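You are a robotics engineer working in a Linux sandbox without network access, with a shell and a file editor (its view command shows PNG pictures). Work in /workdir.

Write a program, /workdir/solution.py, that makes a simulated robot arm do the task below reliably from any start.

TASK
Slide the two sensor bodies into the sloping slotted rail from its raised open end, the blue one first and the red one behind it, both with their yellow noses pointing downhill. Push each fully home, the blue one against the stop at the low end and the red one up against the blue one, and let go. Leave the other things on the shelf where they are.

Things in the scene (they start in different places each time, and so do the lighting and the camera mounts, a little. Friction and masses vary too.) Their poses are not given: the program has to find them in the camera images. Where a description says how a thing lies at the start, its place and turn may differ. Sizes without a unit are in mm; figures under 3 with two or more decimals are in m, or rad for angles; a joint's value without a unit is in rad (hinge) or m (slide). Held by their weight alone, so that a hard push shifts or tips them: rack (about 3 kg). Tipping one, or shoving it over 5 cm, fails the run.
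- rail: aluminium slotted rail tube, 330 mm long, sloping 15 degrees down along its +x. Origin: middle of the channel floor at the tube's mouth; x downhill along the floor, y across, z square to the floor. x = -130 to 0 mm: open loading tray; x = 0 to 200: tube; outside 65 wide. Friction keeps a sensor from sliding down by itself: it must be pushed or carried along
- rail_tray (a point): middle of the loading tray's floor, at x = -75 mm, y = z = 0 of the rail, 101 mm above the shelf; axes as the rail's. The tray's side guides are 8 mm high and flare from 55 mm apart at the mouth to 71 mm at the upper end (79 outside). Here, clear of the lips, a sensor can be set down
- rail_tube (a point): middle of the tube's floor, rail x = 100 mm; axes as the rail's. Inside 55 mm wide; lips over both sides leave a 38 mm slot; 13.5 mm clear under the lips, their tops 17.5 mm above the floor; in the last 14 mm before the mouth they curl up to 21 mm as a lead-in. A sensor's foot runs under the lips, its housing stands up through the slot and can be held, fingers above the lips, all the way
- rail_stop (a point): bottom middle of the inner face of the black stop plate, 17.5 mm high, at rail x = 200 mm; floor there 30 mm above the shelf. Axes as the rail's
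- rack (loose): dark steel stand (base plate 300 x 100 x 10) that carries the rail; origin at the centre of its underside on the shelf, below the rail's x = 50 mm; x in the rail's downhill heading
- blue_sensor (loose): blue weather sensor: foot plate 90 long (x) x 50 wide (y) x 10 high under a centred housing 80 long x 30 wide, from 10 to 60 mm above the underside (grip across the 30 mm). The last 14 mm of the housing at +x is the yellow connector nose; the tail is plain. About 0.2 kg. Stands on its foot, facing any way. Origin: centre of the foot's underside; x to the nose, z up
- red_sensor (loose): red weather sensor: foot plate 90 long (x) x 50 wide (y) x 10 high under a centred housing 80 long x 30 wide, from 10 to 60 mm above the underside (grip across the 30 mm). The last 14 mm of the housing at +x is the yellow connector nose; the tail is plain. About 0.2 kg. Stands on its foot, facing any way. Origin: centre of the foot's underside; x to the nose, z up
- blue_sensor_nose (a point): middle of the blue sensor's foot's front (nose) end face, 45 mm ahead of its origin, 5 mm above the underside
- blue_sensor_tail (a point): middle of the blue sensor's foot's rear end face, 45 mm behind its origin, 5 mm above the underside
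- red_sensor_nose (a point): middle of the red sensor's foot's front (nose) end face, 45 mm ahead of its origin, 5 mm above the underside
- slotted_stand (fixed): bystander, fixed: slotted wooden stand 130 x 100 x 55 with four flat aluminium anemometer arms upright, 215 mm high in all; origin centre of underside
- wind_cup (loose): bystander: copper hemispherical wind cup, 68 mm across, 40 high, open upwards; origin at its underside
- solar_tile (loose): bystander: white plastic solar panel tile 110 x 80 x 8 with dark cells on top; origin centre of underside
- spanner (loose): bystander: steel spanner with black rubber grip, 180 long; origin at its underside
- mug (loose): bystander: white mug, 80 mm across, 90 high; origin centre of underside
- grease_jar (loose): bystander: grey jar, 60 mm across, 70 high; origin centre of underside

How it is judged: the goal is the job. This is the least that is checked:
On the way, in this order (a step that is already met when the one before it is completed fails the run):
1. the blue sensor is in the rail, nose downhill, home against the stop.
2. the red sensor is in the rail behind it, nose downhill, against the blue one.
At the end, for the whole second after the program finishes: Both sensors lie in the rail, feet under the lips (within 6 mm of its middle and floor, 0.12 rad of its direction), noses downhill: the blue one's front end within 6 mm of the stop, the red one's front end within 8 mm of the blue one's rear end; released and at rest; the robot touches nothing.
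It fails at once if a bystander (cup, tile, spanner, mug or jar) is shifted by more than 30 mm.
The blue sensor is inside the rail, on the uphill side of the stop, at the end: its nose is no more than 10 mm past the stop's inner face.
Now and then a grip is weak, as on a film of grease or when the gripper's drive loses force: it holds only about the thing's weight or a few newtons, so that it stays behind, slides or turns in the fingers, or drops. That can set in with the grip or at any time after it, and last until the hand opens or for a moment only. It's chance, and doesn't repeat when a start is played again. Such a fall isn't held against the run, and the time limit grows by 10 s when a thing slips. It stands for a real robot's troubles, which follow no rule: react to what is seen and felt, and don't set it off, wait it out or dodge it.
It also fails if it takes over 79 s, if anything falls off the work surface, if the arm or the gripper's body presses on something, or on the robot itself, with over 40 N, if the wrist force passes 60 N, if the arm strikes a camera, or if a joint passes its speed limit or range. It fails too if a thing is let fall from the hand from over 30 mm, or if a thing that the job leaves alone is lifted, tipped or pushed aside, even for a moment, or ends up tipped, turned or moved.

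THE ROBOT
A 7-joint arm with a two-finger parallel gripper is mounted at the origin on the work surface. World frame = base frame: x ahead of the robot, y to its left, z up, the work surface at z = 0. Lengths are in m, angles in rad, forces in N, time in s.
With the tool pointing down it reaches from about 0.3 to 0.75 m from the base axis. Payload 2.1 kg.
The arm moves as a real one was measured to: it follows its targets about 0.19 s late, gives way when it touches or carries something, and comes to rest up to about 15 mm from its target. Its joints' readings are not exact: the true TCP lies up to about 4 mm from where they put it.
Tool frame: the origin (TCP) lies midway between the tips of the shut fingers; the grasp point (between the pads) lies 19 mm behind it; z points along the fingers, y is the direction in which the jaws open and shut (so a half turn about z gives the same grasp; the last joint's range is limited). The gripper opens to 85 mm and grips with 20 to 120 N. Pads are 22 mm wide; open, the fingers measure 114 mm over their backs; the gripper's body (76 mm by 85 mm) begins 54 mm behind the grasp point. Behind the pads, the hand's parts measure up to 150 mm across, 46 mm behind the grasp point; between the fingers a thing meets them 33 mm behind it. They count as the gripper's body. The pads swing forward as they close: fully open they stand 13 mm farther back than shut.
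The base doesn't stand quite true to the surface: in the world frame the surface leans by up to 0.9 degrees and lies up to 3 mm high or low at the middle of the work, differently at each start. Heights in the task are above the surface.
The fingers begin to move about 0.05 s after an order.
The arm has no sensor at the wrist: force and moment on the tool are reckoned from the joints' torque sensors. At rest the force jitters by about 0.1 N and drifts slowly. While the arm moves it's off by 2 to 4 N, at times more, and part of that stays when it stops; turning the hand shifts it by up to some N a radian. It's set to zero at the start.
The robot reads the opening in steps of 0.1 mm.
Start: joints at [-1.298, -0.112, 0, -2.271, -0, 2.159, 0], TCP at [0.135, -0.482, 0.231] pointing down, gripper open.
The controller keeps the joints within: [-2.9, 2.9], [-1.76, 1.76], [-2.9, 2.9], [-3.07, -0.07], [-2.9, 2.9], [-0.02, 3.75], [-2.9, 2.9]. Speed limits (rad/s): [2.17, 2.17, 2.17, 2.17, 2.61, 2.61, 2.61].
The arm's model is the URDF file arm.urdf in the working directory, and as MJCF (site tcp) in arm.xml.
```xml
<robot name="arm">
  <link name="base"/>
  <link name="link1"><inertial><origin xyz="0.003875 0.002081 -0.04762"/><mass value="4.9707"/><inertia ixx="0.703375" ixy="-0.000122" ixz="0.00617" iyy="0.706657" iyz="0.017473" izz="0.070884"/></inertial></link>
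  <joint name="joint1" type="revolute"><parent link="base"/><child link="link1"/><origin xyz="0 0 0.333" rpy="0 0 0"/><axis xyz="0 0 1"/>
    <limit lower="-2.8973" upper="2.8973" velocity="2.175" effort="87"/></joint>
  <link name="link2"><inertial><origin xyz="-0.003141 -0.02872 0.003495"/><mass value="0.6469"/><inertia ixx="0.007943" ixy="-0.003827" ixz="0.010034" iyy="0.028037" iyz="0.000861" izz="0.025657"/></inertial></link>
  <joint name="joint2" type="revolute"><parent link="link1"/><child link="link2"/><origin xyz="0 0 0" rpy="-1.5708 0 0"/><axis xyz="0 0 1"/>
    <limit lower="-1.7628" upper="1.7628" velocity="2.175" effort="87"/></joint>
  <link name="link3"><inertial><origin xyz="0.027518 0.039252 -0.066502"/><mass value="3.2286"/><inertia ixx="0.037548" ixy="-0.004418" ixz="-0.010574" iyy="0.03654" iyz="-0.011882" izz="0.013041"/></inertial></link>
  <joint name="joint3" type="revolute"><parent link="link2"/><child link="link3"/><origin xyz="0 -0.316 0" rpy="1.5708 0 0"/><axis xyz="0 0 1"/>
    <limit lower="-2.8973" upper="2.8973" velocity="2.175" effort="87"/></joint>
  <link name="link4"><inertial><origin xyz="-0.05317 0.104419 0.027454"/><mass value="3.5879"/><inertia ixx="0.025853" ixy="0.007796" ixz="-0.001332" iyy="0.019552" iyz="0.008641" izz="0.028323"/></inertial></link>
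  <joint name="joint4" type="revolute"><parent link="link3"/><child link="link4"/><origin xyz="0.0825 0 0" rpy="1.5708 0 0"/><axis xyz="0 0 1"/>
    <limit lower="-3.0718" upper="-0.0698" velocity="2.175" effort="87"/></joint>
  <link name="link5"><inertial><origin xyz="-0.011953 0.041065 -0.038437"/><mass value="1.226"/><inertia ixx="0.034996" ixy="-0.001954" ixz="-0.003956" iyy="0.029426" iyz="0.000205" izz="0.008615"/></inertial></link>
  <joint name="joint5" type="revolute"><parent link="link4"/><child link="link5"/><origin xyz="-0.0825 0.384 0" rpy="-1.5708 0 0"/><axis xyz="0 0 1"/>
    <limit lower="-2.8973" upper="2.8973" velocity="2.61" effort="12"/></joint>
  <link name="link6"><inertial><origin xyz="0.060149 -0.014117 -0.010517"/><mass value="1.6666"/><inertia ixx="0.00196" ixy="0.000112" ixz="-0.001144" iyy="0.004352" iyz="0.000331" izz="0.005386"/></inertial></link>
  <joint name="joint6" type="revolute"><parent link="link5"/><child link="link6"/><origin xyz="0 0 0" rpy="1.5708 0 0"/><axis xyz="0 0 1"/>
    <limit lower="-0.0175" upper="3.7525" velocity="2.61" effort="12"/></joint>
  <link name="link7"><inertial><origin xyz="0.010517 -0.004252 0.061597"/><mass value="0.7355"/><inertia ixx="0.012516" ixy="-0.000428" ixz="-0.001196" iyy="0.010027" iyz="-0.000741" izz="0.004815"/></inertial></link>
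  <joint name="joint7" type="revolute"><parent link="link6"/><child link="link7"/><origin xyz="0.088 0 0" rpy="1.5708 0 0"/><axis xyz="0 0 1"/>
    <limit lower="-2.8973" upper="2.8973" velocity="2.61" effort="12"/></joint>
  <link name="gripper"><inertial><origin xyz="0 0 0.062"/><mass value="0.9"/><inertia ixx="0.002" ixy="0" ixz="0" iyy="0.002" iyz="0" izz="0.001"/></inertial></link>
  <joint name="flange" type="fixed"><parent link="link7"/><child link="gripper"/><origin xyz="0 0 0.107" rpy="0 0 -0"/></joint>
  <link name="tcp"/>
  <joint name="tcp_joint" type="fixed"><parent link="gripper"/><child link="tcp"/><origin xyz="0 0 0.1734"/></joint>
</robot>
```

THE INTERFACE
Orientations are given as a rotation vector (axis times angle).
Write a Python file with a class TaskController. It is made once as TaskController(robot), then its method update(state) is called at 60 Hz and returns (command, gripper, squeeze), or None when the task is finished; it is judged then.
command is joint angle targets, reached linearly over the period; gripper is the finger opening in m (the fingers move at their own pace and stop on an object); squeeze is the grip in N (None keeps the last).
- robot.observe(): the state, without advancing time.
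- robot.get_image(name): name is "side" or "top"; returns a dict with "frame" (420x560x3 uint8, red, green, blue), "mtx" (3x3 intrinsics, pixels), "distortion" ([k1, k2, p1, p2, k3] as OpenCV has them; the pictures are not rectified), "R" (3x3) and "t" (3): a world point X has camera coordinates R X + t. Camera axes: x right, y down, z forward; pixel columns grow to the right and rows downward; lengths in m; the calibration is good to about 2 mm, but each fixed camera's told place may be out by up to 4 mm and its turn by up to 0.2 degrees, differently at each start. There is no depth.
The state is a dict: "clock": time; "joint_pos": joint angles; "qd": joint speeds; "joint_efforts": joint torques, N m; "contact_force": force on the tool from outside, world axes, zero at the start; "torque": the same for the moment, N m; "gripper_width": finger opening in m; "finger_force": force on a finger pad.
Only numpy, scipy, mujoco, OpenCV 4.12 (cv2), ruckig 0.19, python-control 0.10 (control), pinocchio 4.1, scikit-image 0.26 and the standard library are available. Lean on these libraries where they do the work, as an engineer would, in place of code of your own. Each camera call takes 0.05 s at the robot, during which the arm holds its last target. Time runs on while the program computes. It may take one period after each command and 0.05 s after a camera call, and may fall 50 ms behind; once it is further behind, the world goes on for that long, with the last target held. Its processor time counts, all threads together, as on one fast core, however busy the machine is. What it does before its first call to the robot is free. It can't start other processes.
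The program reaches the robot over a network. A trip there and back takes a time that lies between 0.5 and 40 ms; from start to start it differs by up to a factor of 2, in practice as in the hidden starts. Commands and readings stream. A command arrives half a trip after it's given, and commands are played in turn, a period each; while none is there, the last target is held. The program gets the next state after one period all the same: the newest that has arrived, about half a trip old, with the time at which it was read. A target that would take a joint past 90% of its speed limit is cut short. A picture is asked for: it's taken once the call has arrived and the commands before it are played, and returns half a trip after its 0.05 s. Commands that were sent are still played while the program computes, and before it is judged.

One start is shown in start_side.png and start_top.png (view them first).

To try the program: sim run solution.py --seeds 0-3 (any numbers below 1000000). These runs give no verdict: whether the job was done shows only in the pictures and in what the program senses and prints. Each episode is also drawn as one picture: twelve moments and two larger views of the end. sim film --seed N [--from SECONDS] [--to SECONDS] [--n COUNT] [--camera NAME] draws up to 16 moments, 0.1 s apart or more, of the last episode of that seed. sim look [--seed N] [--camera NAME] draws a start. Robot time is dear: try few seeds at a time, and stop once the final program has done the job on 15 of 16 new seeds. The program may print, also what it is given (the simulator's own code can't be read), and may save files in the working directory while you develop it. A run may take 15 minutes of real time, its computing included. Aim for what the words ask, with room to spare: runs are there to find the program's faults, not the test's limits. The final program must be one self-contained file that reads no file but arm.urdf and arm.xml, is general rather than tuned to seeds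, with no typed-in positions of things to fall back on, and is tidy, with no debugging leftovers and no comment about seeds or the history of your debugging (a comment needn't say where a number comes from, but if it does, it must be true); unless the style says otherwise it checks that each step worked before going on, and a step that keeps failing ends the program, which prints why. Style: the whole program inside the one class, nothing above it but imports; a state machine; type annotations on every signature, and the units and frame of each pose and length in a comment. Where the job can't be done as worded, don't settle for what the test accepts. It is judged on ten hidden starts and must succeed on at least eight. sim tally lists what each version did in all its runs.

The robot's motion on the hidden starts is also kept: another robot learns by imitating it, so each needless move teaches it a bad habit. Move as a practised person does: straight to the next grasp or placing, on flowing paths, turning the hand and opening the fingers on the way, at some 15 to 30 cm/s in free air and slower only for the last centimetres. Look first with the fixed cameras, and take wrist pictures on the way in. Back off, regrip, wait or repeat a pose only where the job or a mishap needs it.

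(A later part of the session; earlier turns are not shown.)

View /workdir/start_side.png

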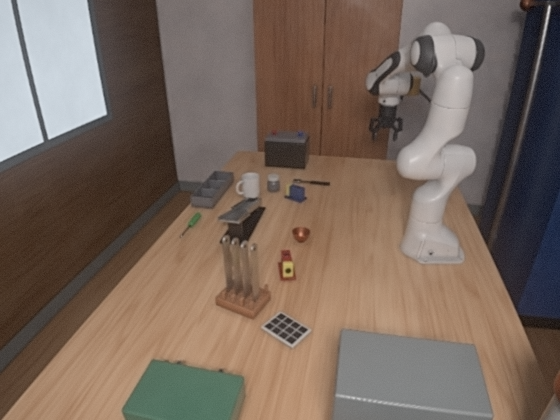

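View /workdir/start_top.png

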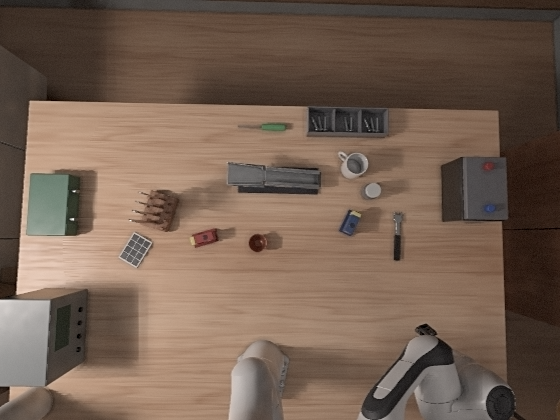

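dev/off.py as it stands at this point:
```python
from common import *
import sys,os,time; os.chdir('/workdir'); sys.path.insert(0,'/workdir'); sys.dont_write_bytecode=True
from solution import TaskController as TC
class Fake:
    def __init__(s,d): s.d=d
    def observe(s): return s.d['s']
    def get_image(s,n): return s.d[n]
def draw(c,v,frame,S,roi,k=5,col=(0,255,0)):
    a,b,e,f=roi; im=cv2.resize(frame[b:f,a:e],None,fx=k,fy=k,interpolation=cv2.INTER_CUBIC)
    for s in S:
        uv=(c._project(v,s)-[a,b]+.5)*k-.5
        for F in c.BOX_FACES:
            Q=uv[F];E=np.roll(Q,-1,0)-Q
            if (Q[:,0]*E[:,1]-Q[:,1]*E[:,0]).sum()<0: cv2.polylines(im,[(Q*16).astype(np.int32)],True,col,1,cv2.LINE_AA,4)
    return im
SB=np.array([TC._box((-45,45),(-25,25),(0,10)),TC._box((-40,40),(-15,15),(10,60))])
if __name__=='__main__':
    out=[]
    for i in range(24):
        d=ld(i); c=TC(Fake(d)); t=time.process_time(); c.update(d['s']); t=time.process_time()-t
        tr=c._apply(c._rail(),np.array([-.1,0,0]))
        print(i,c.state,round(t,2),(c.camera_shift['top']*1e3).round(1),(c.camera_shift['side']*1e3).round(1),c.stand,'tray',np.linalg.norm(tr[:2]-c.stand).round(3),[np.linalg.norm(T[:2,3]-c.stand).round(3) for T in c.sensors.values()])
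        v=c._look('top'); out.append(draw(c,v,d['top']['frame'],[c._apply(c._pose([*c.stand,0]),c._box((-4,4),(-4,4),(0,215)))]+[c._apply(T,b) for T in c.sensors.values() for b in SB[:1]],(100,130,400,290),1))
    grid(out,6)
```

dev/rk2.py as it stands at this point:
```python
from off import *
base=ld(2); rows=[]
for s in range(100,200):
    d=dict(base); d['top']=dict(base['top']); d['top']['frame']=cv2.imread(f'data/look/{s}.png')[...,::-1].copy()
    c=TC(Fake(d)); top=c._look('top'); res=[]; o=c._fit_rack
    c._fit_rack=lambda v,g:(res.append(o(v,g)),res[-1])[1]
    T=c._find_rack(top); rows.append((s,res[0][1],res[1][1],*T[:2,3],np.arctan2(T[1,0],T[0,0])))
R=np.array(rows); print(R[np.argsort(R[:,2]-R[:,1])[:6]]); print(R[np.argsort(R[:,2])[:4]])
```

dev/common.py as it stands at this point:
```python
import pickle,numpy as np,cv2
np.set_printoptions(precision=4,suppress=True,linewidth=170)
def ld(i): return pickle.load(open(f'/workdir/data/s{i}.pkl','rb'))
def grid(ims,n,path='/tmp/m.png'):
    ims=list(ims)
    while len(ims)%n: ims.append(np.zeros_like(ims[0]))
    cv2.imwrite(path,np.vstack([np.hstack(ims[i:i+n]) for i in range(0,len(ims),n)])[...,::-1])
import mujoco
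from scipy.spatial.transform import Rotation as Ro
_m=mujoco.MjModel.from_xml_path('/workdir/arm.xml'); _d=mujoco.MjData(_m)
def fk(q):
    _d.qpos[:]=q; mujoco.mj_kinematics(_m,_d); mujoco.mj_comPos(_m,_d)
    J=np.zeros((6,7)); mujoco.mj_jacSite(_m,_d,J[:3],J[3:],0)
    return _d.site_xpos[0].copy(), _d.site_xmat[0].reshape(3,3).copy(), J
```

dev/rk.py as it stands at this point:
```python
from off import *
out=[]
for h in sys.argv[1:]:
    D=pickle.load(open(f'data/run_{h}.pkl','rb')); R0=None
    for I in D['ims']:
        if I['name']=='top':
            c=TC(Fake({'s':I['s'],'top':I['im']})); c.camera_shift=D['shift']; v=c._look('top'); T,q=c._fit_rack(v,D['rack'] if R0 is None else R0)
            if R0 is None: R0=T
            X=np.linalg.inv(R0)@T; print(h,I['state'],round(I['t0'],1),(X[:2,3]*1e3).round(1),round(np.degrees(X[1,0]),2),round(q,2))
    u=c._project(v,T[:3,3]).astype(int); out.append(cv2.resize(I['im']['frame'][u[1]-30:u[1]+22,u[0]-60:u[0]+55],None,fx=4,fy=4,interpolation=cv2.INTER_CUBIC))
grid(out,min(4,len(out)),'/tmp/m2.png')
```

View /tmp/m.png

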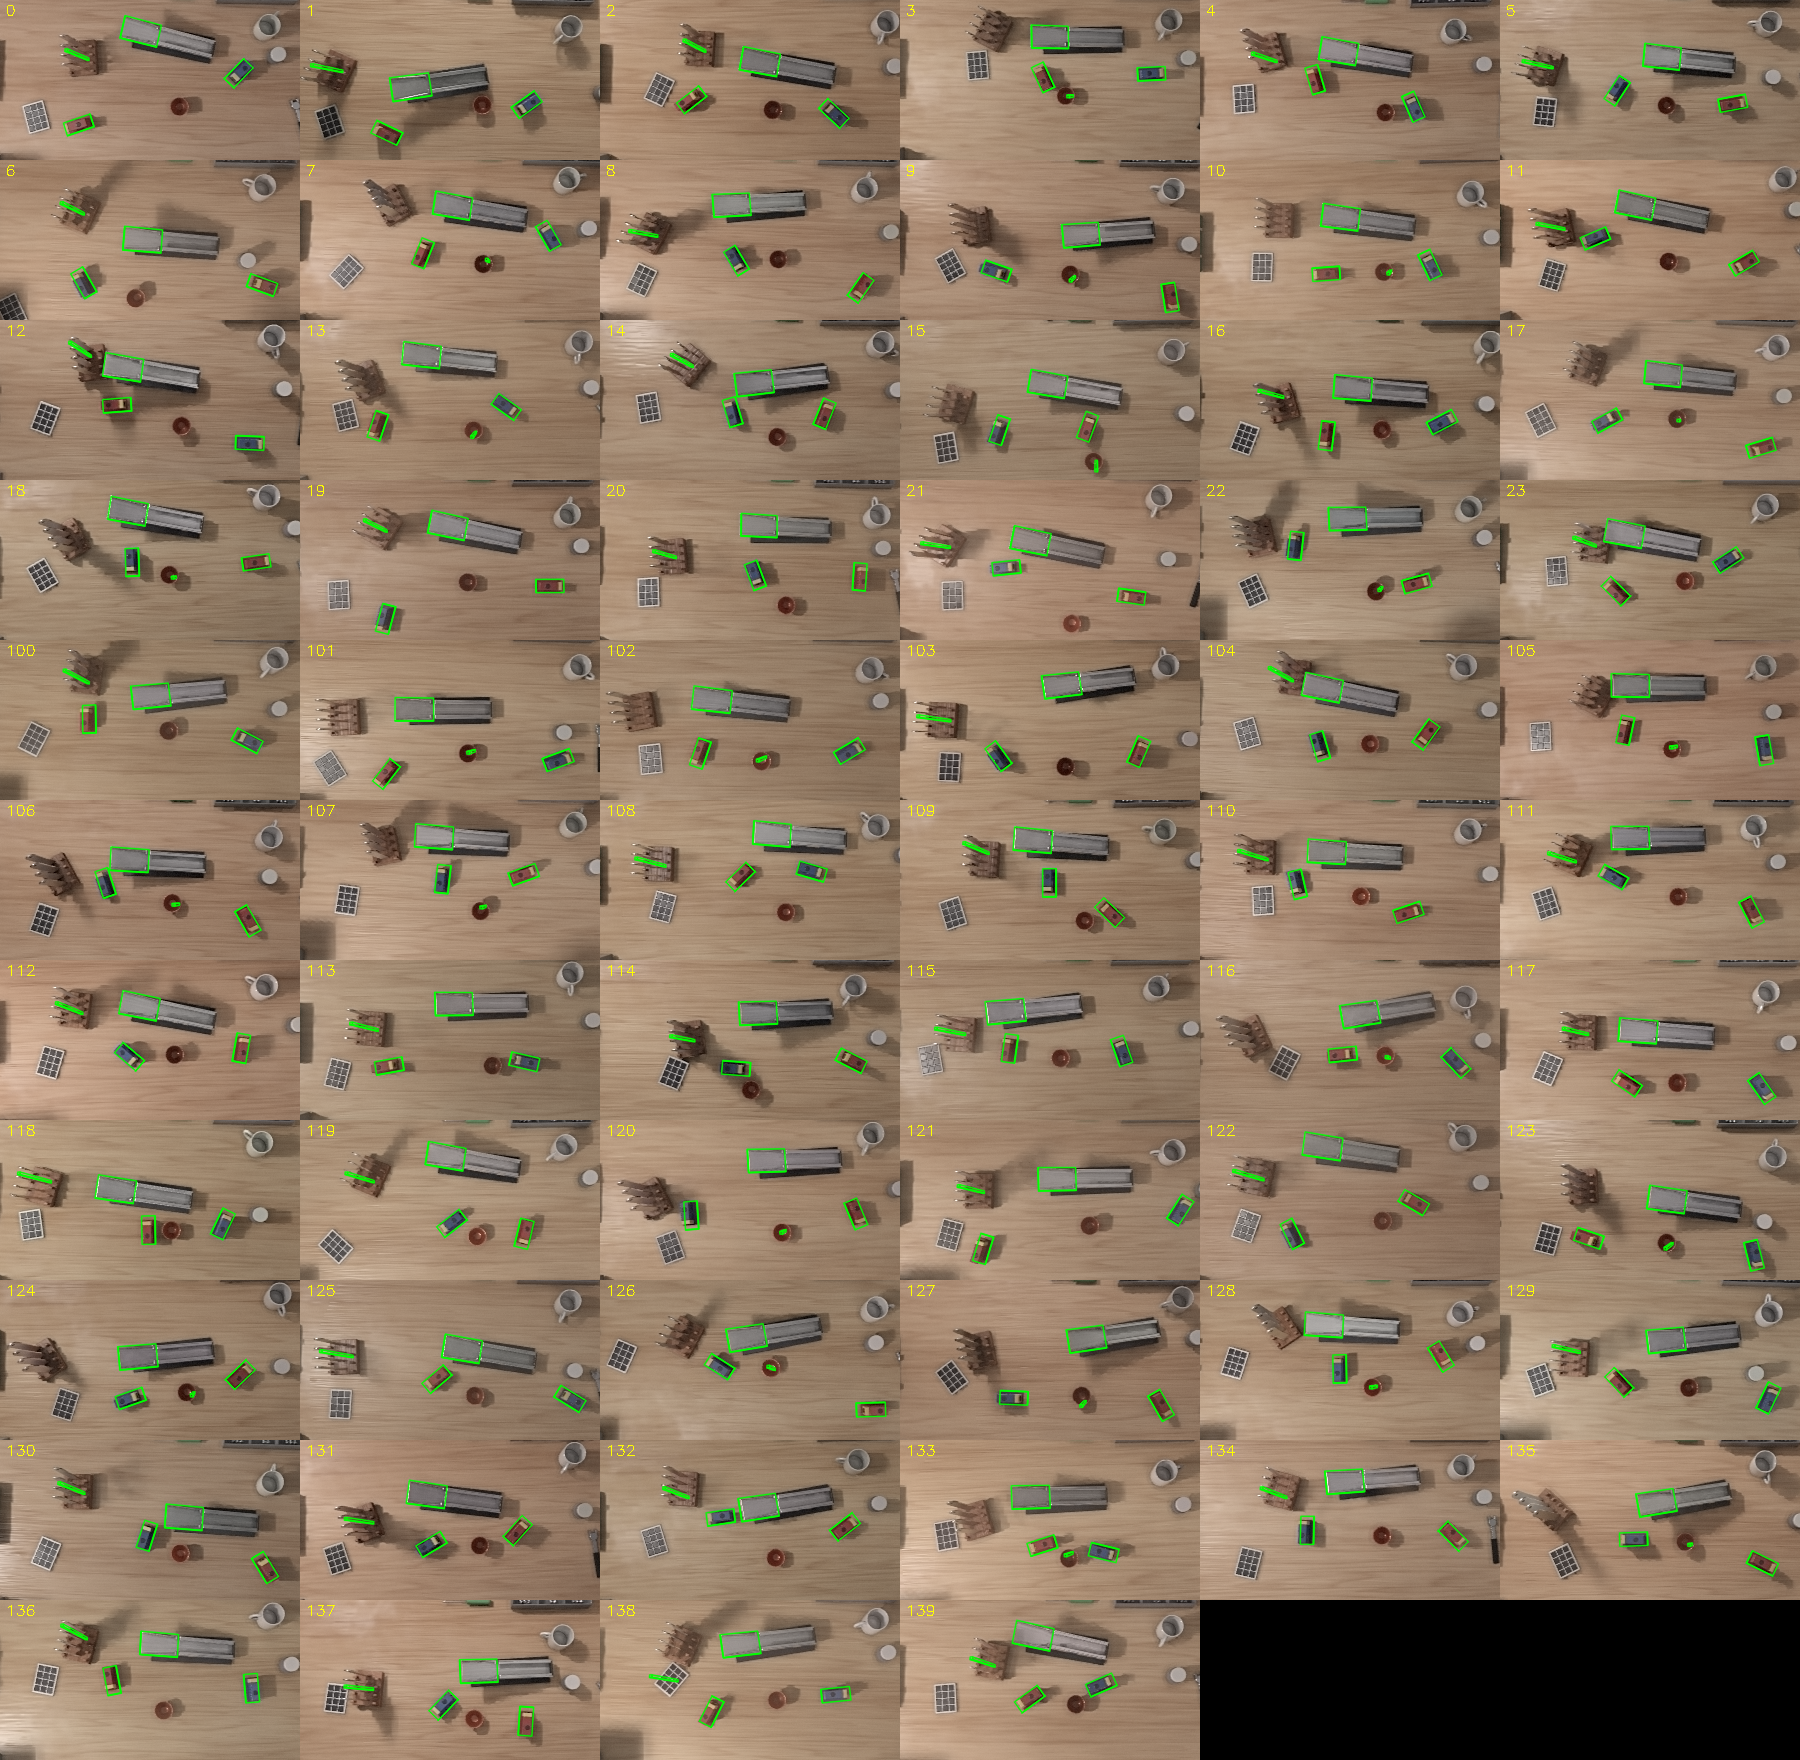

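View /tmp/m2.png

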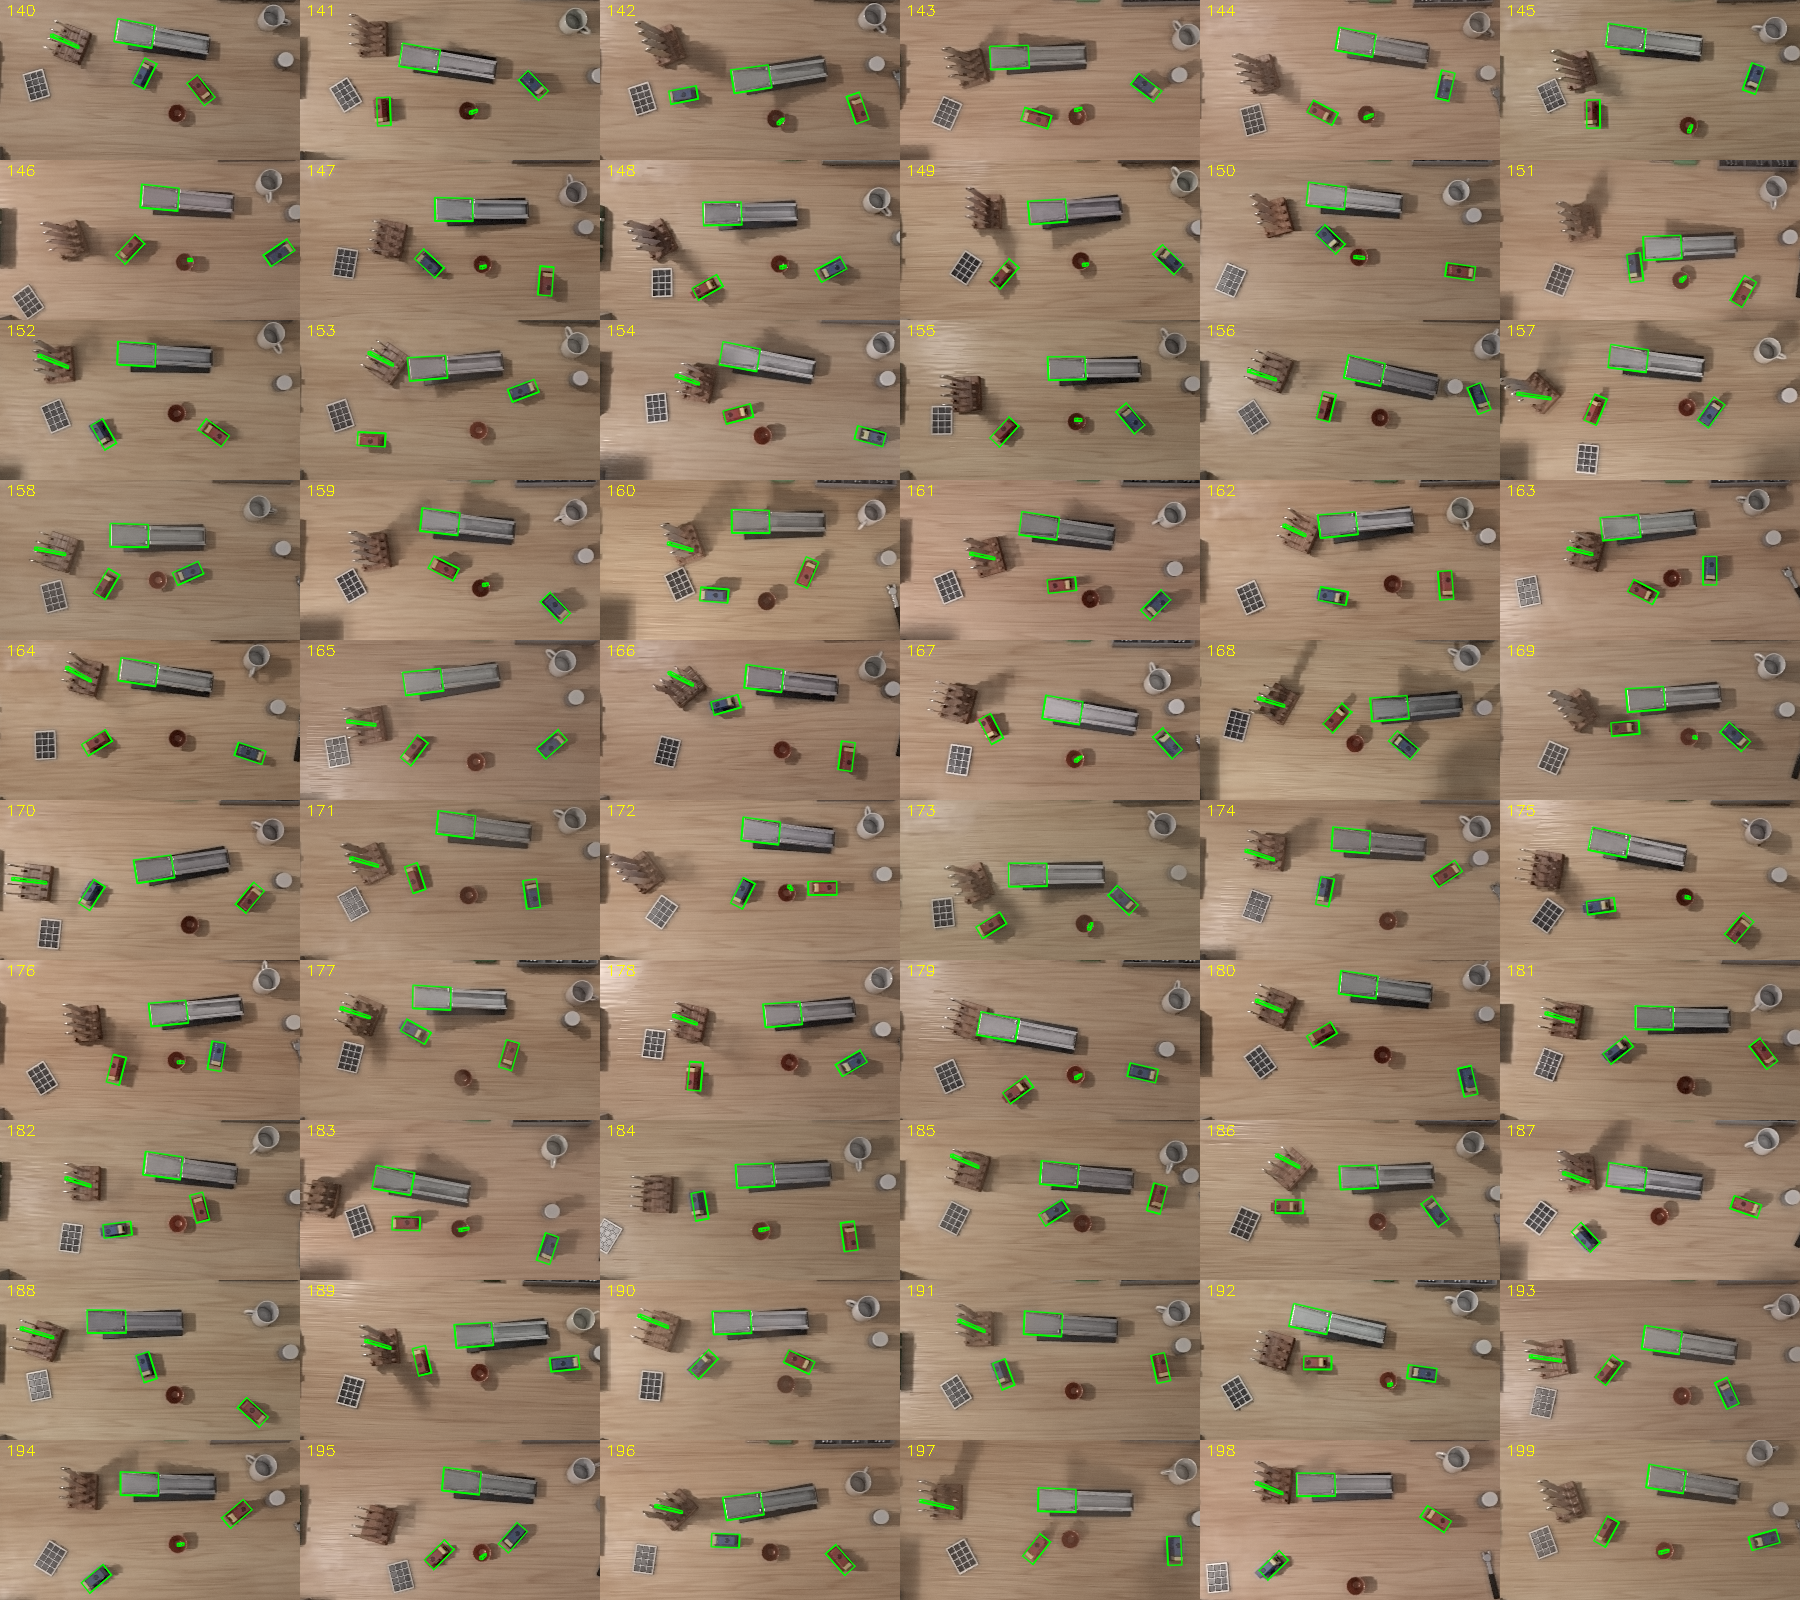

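```bash
cd /workdir/dev; cat > det2.py <<'E'
from off import *
from multiprocessing import Pool
from scipy import ndimage
base=ld(2)
def get(s):
    if s<100: return ld(s)
    d=dict(base); d['top']=dict(base['top']); d['top']['frame']=cv2.imread(f'data/look/{s}.png')[...,::-1].copy(); return d
def one(s):
    d=get(s); c=TC(Fake(d)); top=c._look('top'); rows=[]
    for n in c.ORDER:
        for g,rest in c._sensor_guesses(n,top,False):
            m=c._sensor_misfit(top,n,g@rest); f,co=c._fit(lambda p:m(p@rest),g,[0,1,3],.03,.1); T=f@rest
            uv=c._project(top,c._apply(T,np.array([[.034,y,.06] for y in(-.006,0,.006)]))).T[::-1]; S=lambda M:ndimage.map_coordinates(M,uv,order=1).mean()
            rows.append((s,n=='red',c._cost(m(None),.1)-co,S(top.wood),S(top.paint),S(top.light),c._nose_contrast(top,T)))
    return rows
if __name__=='__main__':
    R=np.array(sum(Pool(4).map(one,list(range(24))+list(range(100,200))),[]))
    import matplotlib; matplotlib.use('Agg'); import matplotlib.pyplot as plt
    fig,ax=plt.subplots(2,3,figsize=(19,11))
    for k in (0,1):
        r=R[R[:,1]==k]; best=np.array([x[2]/r[r[:,0]==x[0],2].max() for x in r])
        ax[k,0].scatter(r[:,3],r[:,4],c=best==1,cmap='bwr'); ax[k,1].scatter(r[:,3]-1.2*r[:,4],best,c=best==1,cmap='bwr'); ax[k,2].scatter(r[:,3]-1.2*r[:,4],r[:,5],c=best==1,cmap='bwr')
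    plt.tight_layout(); plt.savefig('/tmp/m.png',dpi=80)
    out=[]
    for s in (3,7,143,183,138,151,179,172):
        d=get(s); c=TC(Fake(d)); top=c._look('top'); w=np.s_[135:290,90:300]
        detail=cv2.blur(np.abs(top.light-cv2.blur(top.light,(5,5))),(3,3)); g=lambda x:np.repeat(np.clip(x[w]*255,0,255)[...,None],3,2).astype(np.uint8)
        out.append(np.hstack([d['top']['frame'][w],g(detail/.06),g(top.wood),g(1-cv2.blur(top.light,(5,5))/cv2.medianBlur(np.uint8(top.light*100),81)*100)*2]))
    grid(out,2,'/tmp/m2.png')
E
OMP_NUM_THREADS=1 python3 det2.py
```

View /tmp/m.png

View /tmp/m2.png

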